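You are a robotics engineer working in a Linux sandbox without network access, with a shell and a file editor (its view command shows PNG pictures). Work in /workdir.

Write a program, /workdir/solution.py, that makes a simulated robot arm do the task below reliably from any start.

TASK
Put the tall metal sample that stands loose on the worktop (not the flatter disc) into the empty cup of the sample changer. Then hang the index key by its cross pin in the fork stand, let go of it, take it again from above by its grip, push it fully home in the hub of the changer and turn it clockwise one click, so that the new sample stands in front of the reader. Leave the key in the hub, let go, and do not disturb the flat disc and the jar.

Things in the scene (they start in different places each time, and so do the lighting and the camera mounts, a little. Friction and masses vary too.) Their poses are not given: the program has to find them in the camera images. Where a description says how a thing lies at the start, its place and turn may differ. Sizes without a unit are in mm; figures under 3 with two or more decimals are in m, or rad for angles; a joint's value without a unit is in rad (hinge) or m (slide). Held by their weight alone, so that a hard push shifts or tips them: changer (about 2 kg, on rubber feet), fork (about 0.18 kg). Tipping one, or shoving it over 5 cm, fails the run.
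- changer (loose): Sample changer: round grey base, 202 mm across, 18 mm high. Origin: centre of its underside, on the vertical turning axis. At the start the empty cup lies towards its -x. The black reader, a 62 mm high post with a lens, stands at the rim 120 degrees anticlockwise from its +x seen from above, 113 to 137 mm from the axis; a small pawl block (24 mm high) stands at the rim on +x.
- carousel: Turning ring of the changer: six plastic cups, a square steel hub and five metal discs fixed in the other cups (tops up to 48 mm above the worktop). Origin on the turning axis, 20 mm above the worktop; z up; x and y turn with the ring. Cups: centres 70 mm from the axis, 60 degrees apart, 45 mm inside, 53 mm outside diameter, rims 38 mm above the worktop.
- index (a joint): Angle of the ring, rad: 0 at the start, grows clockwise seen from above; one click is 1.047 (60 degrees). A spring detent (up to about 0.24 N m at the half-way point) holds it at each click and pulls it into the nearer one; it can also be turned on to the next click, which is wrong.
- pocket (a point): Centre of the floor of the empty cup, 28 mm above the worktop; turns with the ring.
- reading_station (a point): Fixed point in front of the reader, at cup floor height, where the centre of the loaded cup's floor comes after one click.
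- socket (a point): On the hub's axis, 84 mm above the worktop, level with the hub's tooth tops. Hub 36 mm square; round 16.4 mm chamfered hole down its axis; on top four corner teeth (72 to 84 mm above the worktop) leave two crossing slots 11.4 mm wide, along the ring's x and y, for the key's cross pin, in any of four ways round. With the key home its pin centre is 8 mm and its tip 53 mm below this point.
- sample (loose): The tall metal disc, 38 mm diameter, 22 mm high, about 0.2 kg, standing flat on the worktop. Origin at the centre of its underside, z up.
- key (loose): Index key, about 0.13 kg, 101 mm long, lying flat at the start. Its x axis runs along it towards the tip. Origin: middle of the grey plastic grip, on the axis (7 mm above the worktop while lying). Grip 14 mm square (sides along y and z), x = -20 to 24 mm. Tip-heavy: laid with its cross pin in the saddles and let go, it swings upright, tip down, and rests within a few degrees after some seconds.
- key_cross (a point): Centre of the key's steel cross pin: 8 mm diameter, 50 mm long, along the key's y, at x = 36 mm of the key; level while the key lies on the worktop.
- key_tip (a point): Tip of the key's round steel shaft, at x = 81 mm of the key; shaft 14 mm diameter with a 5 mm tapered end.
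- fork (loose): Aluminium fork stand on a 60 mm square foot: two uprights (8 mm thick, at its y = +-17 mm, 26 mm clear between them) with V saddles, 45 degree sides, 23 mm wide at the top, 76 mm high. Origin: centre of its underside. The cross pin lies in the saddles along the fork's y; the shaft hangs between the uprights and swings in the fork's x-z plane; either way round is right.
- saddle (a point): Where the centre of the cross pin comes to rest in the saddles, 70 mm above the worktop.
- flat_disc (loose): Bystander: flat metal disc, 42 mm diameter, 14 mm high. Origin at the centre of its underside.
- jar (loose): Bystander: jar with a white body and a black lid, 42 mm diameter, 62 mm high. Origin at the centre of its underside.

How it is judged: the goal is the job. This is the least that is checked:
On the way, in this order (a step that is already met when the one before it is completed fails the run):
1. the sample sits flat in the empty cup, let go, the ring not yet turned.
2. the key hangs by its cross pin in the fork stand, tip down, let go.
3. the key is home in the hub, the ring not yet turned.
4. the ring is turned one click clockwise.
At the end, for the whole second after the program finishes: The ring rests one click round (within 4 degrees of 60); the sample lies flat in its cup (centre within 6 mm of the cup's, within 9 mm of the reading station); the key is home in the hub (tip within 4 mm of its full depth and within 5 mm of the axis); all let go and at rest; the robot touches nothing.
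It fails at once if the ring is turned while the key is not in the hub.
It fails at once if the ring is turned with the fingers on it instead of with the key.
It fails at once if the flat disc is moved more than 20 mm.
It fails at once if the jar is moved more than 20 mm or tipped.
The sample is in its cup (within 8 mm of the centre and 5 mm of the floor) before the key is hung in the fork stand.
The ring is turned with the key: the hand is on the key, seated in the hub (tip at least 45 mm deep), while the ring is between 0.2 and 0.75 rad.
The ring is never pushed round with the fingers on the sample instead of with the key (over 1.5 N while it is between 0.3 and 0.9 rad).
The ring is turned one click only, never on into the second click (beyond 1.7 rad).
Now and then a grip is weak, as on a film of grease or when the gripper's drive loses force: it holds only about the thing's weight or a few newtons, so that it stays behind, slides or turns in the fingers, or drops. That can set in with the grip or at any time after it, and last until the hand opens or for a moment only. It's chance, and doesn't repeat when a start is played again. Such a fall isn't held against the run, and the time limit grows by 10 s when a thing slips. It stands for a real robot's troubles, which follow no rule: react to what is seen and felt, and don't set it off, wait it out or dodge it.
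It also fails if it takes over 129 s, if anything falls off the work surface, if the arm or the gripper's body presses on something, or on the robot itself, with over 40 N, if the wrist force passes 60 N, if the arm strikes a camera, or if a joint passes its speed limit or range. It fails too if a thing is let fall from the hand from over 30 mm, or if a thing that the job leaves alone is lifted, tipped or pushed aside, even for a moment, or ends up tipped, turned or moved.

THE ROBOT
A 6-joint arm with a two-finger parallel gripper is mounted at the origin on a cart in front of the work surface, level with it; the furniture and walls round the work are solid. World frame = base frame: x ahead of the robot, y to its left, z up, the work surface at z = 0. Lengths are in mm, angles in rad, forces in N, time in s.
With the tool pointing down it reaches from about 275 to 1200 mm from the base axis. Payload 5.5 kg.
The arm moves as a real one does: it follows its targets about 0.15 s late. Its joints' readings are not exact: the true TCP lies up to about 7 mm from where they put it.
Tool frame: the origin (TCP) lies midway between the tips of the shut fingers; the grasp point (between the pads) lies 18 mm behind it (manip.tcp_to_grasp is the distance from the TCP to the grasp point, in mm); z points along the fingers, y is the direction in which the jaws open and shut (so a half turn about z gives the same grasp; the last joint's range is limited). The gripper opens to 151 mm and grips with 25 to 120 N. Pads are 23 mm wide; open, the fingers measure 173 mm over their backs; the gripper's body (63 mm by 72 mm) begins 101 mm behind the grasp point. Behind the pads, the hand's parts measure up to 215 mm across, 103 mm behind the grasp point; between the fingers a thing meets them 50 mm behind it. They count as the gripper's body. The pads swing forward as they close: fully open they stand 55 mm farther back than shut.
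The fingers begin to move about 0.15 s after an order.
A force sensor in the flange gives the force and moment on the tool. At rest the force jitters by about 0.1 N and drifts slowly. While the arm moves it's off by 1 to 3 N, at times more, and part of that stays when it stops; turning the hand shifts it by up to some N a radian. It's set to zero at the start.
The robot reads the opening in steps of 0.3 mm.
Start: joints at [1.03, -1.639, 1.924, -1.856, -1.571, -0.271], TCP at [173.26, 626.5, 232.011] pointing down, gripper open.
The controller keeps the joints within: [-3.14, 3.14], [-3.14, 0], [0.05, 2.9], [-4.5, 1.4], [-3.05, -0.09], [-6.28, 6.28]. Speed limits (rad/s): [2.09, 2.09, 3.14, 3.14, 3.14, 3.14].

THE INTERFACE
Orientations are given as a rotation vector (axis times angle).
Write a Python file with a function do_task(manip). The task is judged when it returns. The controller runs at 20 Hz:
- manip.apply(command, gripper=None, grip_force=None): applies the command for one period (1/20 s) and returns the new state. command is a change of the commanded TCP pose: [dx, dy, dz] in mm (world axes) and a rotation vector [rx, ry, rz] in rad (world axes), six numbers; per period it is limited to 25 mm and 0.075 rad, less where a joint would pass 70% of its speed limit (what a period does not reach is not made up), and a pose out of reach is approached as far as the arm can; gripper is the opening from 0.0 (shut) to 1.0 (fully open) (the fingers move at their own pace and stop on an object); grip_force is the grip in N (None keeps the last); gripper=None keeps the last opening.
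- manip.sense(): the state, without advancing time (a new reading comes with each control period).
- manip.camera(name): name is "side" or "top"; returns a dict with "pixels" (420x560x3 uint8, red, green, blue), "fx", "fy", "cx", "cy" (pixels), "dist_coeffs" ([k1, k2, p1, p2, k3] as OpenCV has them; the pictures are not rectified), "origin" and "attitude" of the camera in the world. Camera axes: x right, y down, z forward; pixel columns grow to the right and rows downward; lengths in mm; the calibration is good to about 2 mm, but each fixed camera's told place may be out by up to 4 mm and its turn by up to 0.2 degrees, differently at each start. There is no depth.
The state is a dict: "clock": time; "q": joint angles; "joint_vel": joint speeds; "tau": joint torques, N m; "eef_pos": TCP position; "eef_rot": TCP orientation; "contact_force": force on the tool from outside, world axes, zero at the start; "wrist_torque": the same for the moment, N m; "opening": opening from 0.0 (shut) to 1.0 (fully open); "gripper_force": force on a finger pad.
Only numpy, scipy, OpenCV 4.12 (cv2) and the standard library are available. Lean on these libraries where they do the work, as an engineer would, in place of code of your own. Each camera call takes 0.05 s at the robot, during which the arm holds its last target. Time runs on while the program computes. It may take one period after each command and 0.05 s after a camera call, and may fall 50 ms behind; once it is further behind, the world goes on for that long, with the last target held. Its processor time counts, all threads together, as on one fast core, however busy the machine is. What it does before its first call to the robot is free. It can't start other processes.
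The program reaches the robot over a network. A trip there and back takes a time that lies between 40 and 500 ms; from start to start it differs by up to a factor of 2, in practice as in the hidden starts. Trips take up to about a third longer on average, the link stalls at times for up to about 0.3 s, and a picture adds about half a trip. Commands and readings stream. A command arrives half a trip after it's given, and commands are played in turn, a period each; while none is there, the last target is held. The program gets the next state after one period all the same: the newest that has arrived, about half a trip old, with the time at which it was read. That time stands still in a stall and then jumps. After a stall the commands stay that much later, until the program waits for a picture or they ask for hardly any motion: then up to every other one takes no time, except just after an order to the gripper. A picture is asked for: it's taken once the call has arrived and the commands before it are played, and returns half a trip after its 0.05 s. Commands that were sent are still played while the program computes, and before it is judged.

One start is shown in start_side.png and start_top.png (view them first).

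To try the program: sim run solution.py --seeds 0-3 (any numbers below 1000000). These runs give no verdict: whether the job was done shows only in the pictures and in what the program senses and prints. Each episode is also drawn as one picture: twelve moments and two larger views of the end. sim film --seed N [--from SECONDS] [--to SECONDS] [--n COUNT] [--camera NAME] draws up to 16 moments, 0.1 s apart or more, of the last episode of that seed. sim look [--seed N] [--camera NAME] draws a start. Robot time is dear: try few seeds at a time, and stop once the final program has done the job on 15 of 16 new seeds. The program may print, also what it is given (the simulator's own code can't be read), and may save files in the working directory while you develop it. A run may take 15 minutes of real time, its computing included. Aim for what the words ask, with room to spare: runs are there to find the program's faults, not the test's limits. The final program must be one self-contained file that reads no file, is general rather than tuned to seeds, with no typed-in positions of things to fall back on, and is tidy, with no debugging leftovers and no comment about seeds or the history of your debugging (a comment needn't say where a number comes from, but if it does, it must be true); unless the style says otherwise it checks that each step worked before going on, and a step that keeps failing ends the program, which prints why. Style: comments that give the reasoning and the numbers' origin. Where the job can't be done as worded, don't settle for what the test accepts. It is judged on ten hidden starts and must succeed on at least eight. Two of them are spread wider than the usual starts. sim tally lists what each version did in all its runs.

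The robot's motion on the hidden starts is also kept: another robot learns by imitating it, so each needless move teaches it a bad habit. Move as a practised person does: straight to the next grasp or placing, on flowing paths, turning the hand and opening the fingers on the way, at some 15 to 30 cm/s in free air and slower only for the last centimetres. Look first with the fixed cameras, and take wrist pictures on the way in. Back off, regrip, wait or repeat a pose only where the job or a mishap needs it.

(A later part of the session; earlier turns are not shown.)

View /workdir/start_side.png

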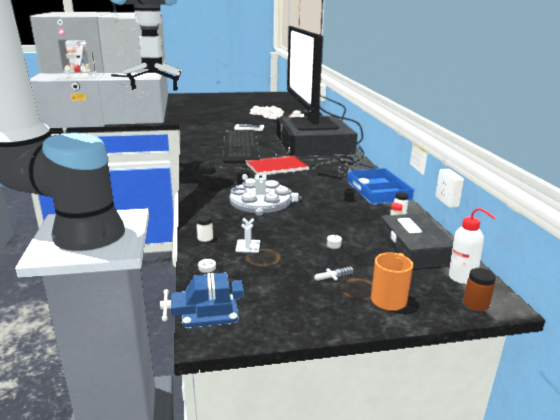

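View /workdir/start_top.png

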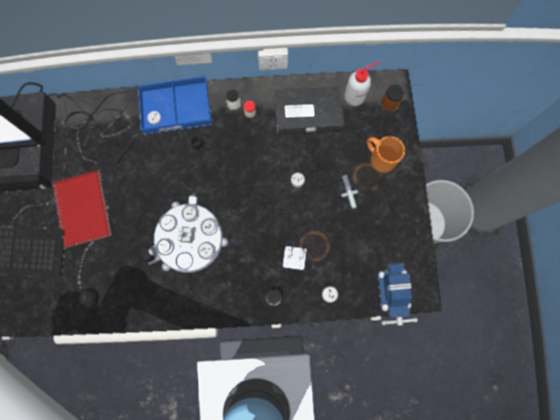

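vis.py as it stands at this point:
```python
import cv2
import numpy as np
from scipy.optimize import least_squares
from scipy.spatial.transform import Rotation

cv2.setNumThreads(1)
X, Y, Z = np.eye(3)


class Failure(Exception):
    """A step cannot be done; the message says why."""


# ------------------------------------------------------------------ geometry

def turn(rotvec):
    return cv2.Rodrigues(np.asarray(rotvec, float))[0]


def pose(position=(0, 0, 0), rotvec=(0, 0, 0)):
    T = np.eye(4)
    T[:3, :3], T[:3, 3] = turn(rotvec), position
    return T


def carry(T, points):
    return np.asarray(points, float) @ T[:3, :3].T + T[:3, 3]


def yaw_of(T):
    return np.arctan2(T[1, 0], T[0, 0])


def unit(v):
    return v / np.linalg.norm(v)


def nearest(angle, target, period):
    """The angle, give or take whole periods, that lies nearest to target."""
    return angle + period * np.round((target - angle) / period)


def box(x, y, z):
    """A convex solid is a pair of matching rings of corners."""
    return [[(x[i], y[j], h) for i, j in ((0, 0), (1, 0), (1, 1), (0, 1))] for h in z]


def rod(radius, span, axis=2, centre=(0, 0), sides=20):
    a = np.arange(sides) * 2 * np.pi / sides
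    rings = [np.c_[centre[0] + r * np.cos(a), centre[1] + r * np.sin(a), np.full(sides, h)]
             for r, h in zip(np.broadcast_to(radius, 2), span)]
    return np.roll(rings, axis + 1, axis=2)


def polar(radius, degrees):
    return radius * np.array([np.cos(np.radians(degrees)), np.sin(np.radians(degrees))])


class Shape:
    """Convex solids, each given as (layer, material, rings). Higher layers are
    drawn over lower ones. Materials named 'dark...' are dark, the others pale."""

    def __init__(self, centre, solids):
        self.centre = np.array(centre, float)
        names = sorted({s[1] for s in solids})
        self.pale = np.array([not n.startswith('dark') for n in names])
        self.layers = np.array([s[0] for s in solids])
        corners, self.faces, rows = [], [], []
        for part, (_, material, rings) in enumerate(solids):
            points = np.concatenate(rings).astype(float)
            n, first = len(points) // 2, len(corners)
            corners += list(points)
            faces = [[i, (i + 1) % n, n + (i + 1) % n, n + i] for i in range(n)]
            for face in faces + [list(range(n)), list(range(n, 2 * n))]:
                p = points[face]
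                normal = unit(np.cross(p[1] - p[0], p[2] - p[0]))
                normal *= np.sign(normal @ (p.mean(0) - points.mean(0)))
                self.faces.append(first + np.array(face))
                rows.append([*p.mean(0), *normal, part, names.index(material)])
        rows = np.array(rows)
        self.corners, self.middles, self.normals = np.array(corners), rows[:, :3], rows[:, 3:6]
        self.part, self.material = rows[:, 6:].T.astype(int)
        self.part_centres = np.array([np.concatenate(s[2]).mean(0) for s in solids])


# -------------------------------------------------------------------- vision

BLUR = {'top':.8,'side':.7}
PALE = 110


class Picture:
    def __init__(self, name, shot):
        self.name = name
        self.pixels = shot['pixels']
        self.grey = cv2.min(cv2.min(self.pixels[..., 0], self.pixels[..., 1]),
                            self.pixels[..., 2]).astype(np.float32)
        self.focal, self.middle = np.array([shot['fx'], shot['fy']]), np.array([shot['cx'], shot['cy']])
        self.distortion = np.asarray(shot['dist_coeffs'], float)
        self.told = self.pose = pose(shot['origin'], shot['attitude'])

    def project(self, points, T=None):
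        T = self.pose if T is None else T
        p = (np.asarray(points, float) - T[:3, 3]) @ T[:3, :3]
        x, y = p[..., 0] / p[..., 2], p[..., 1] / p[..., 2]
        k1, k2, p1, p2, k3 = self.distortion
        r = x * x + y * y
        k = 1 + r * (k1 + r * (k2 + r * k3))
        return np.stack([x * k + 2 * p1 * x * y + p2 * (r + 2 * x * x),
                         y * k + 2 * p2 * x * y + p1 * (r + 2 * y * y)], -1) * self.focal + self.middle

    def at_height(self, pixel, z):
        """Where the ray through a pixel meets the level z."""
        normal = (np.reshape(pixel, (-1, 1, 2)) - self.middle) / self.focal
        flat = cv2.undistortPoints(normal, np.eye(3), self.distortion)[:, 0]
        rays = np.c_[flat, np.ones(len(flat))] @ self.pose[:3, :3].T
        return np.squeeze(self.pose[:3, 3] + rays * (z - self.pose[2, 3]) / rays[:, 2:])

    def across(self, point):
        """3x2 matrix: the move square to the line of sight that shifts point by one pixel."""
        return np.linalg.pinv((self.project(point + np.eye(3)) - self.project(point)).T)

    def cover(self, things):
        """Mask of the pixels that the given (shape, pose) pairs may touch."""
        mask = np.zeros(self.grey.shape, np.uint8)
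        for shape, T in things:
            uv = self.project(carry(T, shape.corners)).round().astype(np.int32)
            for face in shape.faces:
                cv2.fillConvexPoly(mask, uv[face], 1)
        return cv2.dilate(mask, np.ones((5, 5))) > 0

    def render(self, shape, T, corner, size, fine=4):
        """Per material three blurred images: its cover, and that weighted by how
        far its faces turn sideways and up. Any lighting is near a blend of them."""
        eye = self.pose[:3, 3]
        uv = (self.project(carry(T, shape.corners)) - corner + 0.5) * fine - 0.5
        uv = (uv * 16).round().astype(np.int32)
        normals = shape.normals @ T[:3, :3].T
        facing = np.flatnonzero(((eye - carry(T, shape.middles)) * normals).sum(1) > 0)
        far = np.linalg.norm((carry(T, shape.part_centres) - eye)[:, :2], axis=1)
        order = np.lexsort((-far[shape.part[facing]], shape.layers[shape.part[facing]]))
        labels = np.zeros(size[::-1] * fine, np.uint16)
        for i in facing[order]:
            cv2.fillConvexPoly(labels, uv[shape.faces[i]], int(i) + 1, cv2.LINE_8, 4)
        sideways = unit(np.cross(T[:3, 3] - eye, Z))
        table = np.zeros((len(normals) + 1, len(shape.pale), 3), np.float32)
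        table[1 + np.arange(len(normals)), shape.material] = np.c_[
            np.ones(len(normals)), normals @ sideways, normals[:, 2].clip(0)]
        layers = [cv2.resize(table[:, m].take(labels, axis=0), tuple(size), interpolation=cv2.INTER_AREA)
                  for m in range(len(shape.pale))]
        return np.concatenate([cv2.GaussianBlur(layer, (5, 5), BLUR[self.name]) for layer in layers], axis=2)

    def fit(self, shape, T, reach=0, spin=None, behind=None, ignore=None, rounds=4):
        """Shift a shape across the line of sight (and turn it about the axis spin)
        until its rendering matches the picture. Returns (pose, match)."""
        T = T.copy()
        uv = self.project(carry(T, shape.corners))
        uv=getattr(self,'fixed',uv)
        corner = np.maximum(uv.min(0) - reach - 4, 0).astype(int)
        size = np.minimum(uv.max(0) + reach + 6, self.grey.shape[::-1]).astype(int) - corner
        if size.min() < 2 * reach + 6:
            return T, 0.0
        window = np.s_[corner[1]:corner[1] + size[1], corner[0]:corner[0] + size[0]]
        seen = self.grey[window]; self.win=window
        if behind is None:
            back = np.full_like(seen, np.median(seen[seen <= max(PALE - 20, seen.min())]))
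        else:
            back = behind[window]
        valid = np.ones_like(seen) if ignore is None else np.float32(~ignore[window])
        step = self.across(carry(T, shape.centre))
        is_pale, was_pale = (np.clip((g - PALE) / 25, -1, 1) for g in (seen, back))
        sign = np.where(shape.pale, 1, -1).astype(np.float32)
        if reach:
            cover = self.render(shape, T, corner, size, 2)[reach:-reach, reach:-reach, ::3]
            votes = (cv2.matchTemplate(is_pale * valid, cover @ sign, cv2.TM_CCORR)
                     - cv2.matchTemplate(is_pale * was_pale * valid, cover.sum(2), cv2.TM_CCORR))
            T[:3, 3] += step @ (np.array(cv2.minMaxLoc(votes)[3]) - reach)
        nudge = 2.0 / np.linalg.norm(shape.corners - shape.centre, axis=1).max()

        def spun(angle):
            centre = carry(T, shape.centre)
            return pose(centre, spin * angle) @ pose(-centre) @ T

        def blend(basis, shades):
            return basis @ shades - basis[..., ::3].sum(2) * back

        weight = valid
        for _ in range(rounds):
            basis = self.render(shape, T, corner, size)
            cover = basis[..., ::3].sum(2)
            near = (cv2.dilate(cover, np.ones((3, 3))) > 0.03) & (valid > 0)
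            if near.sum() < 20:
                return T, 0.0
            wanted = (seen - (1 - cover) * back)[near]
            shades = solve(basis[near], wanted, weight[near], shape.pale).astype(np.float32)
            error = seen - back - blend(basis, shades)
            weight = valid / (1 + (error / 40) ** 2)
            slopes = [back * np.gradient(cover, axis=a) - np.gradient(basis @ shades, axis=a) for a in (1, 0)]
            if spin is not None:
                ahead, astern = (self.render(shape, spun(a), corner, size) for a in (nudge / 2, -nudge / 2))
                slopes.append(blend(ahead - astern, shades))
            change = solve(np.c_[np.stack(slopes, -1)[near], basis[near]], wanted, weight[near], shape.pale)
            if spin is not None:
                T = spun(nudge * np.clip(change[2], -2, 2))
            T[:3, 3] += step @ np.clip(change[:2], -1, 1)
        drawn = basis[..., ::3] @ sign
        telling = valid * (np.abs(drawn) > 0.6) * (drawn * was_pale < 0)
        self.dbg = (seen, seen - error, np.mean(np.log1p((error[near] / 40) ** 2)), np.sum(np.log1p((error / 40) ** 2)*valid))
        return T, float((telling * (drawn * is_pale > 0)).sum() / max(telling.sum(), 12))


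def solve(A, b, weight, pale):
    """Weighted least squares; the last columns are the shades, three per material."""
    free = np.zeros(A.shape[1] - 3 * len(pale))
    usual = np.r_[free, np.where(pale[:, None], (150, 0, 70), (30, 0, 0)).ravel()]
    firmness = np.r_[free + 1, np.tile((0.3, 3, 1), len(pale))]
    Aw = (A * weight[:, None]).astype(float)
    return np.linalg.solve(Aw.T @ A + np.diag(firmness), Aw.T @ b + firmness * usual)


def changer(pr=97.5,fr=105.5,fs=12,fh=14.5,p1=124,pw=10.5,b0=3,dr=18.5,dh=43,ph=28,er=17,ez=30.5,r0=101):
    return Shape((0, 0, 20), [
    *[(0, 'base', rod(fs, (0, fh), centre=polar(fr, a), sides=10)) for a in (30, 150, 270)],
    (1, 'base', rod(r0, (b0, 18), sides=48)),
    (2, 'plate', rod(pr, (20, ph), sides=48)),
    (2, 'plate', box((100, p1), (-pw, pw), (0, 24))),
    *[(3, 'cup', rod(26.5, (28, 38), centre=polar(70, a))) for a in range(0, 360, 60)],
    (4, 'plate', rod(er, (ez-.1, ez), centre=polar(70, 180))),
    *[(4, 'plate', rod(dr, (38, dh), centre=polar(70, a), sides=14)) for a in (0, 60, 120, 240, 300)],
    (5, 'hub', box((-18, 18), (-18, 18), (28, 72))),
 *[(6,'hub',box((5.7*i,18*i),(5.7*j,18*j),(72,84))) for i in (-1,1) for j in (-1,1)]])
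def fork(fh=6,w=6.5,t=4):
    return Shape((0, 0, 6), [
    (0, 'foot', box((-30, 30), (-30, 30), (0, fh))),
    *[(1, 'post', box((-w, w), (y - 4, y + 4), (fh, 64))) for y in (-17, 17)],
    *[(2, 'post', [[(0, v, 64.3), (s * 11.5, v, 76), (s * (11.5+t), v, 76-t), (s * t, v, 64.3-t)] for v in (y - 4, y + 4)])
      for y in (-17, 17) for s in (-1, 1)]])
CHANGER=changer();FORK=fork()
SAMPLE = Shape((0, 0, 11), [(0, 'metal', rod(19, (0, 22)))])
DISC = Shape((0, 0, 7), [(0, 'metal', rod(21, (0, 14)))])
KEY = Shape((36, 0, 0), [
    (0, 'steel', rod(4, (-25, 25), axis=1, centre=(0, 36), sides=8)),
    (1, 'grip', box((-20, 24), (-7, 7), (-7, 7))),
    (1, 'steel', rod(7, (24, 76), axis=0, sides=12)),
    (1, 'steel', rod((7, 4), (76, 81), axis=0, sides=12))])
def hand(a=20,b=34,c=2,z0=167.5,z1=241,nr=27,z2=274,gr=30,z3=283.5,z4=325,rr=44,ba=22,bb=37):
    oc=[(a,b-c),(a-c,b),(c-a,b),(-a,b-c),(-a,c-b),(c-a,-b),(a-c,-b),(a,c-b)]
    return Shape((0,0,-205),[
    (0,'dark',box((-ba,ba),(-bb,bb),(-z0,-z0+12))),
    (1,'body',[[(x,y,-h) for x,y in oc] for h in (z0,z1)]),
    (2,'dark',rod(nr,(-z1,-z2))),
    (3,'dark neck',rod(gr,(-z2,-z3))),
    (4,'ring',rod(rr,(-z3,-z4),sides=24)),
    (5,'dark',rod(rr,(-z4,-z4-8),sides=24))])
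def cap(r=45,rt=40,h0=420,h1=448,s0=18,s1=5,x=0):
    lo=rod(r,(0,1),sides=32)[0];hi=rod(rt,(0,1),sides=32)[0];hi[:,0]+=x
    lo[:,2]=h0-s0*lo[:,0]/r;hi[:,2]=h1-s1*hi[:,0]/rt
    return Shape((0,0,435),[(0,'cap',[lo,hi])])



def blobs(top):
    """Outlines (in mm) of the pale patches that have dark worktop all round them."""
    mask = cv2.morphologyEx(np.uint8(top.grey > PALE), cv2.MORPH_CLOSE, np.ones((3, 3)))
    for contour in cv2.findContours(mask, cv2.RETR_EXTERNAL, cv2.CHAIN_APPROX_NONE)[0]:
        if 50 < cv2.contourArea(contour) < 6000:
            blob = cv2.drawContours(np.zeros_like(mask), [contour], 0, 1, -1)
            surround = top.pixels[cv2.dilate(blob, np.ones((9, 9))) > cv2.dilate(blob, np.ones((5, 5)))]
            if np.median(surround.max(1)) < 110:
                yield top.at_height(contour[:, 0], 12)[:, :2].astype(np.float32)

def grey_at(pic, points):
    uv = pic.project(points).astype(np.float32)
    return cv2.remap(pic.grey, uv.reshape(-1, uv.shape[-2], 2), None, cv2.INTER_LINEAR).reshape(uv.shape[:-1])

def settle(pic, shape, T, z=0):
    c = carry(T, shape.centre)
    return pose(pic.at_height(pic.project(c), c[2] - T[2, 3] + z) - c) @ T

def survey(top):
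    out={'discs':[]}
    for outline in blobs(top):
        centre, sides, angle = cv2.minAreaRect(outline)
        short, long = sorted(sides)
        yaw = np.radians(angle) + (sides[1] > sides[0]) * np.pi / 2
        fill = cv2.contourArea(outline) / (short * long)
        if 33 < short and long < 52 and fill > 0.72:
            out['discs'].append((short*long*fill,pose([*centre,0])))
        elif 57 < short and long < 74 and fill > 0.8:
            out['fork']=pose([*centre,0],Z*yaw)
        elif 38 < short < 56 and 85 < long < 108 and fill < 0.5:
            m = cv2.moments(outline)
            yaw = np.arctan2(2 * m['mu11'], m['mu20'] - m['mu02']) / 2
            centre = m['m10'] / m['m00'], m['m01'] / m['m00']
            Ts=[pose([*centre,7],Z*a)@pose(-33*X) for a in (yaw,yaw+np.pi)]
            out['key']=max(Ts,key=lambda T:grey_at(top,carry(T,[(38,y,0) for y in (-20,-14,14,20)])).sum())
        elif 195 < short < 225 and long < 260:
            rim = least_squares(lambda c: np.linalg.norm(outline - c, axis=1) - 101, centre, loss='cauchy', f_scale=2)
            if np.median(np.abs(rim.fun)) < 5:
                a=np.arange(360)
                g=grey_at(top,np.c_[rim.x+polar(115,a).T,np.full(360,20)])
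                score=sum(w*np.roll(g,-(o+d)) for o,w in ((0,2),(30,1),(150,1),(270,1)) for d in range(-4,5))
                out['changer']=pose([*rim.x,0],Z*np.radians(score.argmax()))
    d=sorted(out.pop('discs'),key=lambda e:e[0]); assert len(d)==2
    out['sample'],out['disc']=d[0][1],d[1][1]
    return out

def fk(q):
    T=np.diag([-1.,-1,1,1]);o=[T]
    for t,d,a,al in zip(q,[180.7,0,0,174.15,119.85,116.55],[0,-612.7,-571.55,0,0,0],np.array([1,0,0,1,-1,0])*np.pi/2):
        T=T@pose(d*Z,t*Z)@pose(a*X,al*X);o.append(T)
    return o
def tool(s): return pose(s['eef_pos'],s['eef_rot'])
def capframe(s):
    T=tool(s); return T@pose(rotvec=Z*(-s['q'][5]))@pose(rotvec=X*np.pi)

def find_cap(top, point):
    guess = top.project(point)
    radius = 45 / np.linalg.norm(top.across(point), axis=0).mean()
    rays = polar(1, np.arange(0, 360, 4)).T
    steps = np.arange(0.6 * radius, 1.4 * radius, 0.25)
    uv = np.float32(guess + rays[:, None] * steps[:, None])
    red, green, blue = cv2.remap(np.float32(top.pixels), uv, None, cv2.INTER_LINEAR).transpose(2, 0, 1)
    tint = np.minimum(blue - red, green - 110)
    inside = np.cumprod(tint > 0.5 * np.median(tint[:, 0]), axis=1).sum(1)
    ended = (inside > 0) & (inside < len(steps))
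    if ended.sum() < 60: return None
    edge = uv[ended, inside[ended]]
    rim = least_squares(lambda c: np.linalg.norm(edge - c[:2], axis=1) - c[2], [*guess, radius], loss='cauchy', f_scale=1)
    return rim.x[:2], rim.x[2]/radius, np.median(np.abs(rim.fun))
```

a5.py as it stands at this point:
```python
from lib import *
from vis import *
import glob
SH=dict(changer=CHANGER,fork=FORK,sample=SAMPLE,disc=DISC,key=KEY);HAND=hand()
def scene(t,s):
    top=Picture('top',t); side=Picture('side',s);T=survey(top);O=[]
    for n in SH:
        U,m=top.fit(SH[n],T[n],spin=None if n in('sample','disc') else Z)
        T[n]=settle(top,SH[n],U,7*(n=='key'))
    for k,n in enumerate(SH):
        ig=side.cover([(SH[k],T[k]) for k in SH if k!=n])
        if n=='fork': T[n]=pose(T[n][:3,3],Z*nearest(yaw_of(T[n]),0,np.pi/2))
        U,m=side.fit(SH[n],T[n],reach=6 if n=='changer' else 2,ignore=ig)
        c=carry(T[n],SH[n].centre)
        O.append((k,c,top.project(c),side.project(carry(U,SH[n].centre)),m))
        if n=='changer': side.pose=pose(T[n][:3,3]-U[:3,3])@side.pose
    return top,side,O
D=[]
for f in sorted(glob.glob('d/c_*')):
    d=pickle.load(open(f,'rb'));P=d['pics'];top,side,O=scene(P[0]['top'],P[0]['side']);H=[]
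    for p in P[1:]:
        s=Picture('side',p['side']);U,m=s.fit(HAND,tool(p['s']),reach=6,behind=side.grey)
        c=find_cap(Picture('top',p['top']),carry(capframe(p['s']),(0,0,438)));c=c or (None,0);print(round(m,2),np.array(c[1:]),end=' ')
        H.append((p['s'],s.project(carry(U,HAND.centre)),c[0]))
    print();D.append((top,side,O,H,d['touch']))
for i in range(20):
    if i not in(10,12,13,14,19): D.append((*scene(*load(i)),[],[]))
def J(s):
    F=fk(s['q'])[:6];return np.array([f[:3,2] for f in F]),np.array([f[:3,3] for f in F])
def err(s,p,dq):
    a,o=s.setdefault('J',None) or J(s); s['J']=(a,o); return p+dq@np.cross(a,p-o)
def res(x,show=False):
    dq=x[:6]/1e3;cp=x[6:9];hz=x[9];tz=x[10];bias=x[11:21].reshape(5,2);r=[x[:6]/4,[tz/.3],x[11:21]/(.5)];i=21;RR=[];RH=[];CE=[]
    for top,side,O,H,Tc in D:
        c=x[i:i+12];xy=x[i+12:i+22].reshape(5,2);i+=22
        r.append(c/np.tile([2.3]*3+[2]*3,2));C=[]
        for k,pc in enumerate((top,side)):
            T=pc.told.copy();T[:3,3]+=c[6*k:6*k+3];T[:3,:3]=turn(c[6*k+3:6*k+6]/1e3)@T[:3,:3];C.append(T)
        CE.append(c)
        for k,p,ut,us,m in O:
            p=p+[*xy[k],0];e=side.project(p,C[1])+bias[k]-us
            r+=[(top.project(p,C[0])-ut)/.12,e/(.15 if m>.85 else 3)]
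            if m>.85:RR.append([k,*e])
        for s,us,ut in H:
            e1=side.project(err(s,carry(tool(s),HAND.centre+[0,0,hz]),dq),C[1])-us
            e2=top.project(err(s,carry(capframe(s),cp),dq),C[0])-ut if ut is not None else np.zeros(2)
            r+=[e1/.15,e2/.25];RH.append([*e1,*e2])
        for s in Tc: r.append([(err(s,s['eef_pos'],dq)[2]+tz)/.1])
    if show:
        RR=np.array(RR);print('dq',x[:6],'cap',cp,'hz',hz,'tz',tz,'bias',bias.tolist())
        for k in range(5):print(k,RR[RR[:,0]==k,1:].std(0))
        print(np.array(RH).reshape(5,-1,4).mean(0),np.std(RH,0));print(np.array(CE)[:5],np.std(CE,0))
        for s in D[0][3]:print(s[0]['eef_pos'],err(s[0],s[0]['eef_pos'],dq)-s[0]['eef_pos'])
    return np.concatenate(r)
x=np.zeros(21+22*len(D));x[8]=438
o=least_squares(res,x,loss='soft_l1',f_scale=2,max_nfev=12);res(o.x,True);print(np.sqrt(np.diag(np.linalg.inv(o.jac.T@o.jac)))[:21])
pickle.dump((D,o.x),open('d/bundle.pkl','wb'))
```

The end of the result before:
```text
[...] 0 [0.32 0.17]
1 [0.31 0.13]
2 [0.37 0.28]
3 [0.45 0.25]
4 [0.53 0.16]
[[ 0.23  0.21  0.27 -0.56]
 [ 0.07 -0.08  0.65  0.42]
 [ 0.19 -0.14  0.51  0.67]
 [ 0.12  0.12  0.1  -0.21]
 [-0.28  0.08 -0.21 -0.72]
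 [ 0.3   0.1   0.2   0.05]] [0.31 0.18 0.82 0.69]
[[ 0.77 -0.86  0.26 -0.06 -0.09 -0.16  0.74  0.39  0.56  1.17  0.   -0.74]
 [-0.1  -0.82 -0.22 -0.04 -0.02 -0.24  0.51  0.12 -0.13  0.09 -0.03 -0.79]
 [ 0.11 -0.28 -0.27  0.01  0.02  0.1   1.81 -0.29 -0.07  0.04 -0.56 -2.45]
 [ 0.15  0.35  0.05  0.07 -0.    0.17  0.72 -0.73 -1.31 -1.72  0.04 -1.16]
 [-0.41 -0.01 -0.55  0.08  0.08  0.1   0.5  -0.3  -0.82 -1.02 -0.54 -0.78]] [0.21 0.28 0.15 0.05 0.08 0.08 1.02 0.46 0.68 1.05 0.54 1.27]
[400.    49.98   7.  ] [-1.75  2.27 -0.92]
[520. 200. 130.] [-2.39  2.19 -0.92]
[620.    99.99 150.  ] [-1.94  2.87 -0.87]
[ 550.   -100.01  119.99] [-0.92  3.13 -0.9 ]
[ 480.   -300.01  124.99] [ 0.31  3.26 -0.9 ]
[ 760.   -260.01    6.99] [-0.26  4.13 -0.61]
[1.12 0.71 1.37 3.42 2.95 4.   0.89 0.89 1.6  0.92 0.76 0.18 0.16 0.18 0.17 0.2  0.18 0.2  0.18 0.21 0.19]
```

```bash
cd /workdir; python3 - <<'E'
s=open('vis.py').read()
s=s.replace("tint = np.minimum(blue - red, green - 110)","tint = blue - red").replace("(inside < len(steps))\n","(inside < 0.68 * len(steps))\n")
s=s.replace("    return rim.x[:2], rim","    top.edge=edge\n    return rim.x[:2], rim").replace("ended.sum() < 60","ended.sum() < 45")
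open('vis.py','w').write(s)
s=open('a5.py').read()
s=s.replace("o=least_squares(res,x,loss='soft_l1',f_scale=2,max_nfev=12)","o=least_squares(res,x,method='lm',max_nfev=4000)")
s=s.replace("i=21;","i=29;r.append(x[21:29]/np.tile([5,3,3,10],2));").replace("np.zeros(21+","np.zeros(29+").replace("[:21])","[:29])")
s=s.replace("            T=pc.told.copy()","            pc.i0=getattr(pc,'i0',None) or (pc.focal,pc.middle,pc.distortion);w=x[21+4*k:25+4*k];pc.focal=pc.i0[0]*(1+w[0]/1e3);pc.middle=pc.i0[1]+w[1:3];pc.distortion=pc.i0[2]+[w[3]/1e3,0,0,0,0]\n            T=pc.told.copy()")
s=s.replace("'bias',bias.tolist()","'bias',bias.ravel(),'intr',x[21:29]").replace("e/(.15 if m>.85 else 3)","e/(.15 if m>.88 else 9)").replace("if m>.85:RR","if m>.88:RR")
s=s.replace("c=find_cap(Picture('top',p['top']),","tp=Picture('top',p['top']);c=find_cap(tp,").replace("        H.append(","""        u=tp.project(carry(capframe(p['s']),(0,0,438))).astype(int)-35;im=cv2.resize(tp.pixels[u[1]:u[1]+70,u[0]:u[0]+70,::-1],(315,315),interpolation=2)
        for e in getattr(tp,'edge',[]): cv2.circle(im,tuple(((e-u+.5)*4.5).astype(int).tolist()),1,(0,0,255))
        IM.append(im)
        H.append(""").replace("D=[]","D=[];IM=[]").replace("for i in range(20):","cv2.imwrite('T.png',np.vstack([np.hstack(IM[k:k+6]) for k in (0,6,12)]))\nfor i in range(20):")
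open('a5.py','w').write(s)
E
OMP_NUM_THREADS=1 python3 a5.py
```

View /workdir/T.png

```text
1.0 [1.01 0.3 ] 0.96 [0.94 0.52] 0.87 [0] 0.98 [0.97 0.47] 0.98 [0.95 0.42] 0.97 [0.83 0.38] 
0.99 [1.01 0.22] 0.91 [0.95 0.57] 0.95 [0] 0.97 [0.97 0.42] 0.99 [0.95 0.36] 0.98 [0.83 0.37] 
0.97 [1.02 0.28] 0.98 [0.97 0.75] 0.97 [0] 0.98 [0.98 0.52] 0.98 [0.97 0.5 ] 0.97 [0.95 0.87] 
0.99 [1.02 0.36] 0.85 [0.98 0.77] 0.92 [1.12 0.44] 0.95 [1.   0.57] 0.99 [0.98 0.49] 0.98 [0.87 0.63] 
1.0 [1.03 0.48] 0.97 [0.98 0.97] 0.95 [1.03 0.61] 0.97 [1.  0.5] 0.99 [0.98 0.5 ] 0.99 [0.88 0.62] 
dq [ 2.63  2.33  3.3  -1.03  5.85  0.06] cap [ -5.37  -0.31 448.54] hz -8.303561033316665 tz 0.19648876403994114 bias [ 0.52 -0.1   0.35  0.1  -0.16  0.06 -0.03  0.01  0.06  0.07] intr [-4.22  1.01  1.41 -5.6  -1.86 -1.66  0.32  0.54]
0 [0.06 0.06]
1 [0.04 0.07]
2 [0.05 0.07]
3 [0.04 0.09]
4 [0.02 0.05]
[[ 0.12 -0.04 -0.24  0.22]
 [-0.09  0.01 -0.22 -0.74]
 [ 0.02 -0.02  0.26  1.19]
 [ 0.09  0.04  0.38 -0.13]
 [-0.09 -0.08  0.17 -0.04]
 [-0.03  0.09 -0.3  -0.49]] [0.12 0.09 0.41 0.99]
[[-1.72 -4.16 -0.18 -1.99  0.23  0.89 -1.22  1.5   0.27  0.77  1.69 -0.74]
 [-4.2  -4.54  2.55 -1.47  0.83  1.33 -1.44  0.35 -0.58  0.24  2.18  0.13]
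 [-1.57 -3.01 -0.15 -0.89  2.12 -0.68  0.21 -2.3   0.23  0.52  2.8  -1.3 ]
 [-5.15 -1.87 -2.9  -2.24 -0.8   4.54 -1.27 -2.74 -1.3  -1.69  0.19  0.7 ]
 [-3.57 -3.69 -2.82  0.62  1.56  3.34 -1.38  0.5  -2.78  0.05 -0.57  1.23]] [1.75 1.68 1.2  1.03 1.   1.37 0.9  1.08 0.96 1.15 1.04 1.04]
[400.    49.98   7.  ] [-1.73  4.05 -2.6 ]
[520. 200. 130.] [-2.5   3.61 -3.19]
[620.    99.99 150.  ] [-1.75  4.16 -3.38]
[ 550.   -100.01  119.99] [-0.32  4.42 -3.17]
[ 480.   -300.01  124.99] [ 1.35  4.22 -3.2 ]
[ 760.   -260.01    6.99] [-0.2   5.27 -3.59]
[0.88 0.15 0.82 3.25 2.44 4.   0.7  0.58 1.72 0.68 0.27 0.18 0.19 0.18 0.2  0.19 0.2  0.19 0.2  0.21 0.21 1.48 0.48 0.4  7.6  1.05 0.38 0.32 9.36]
```

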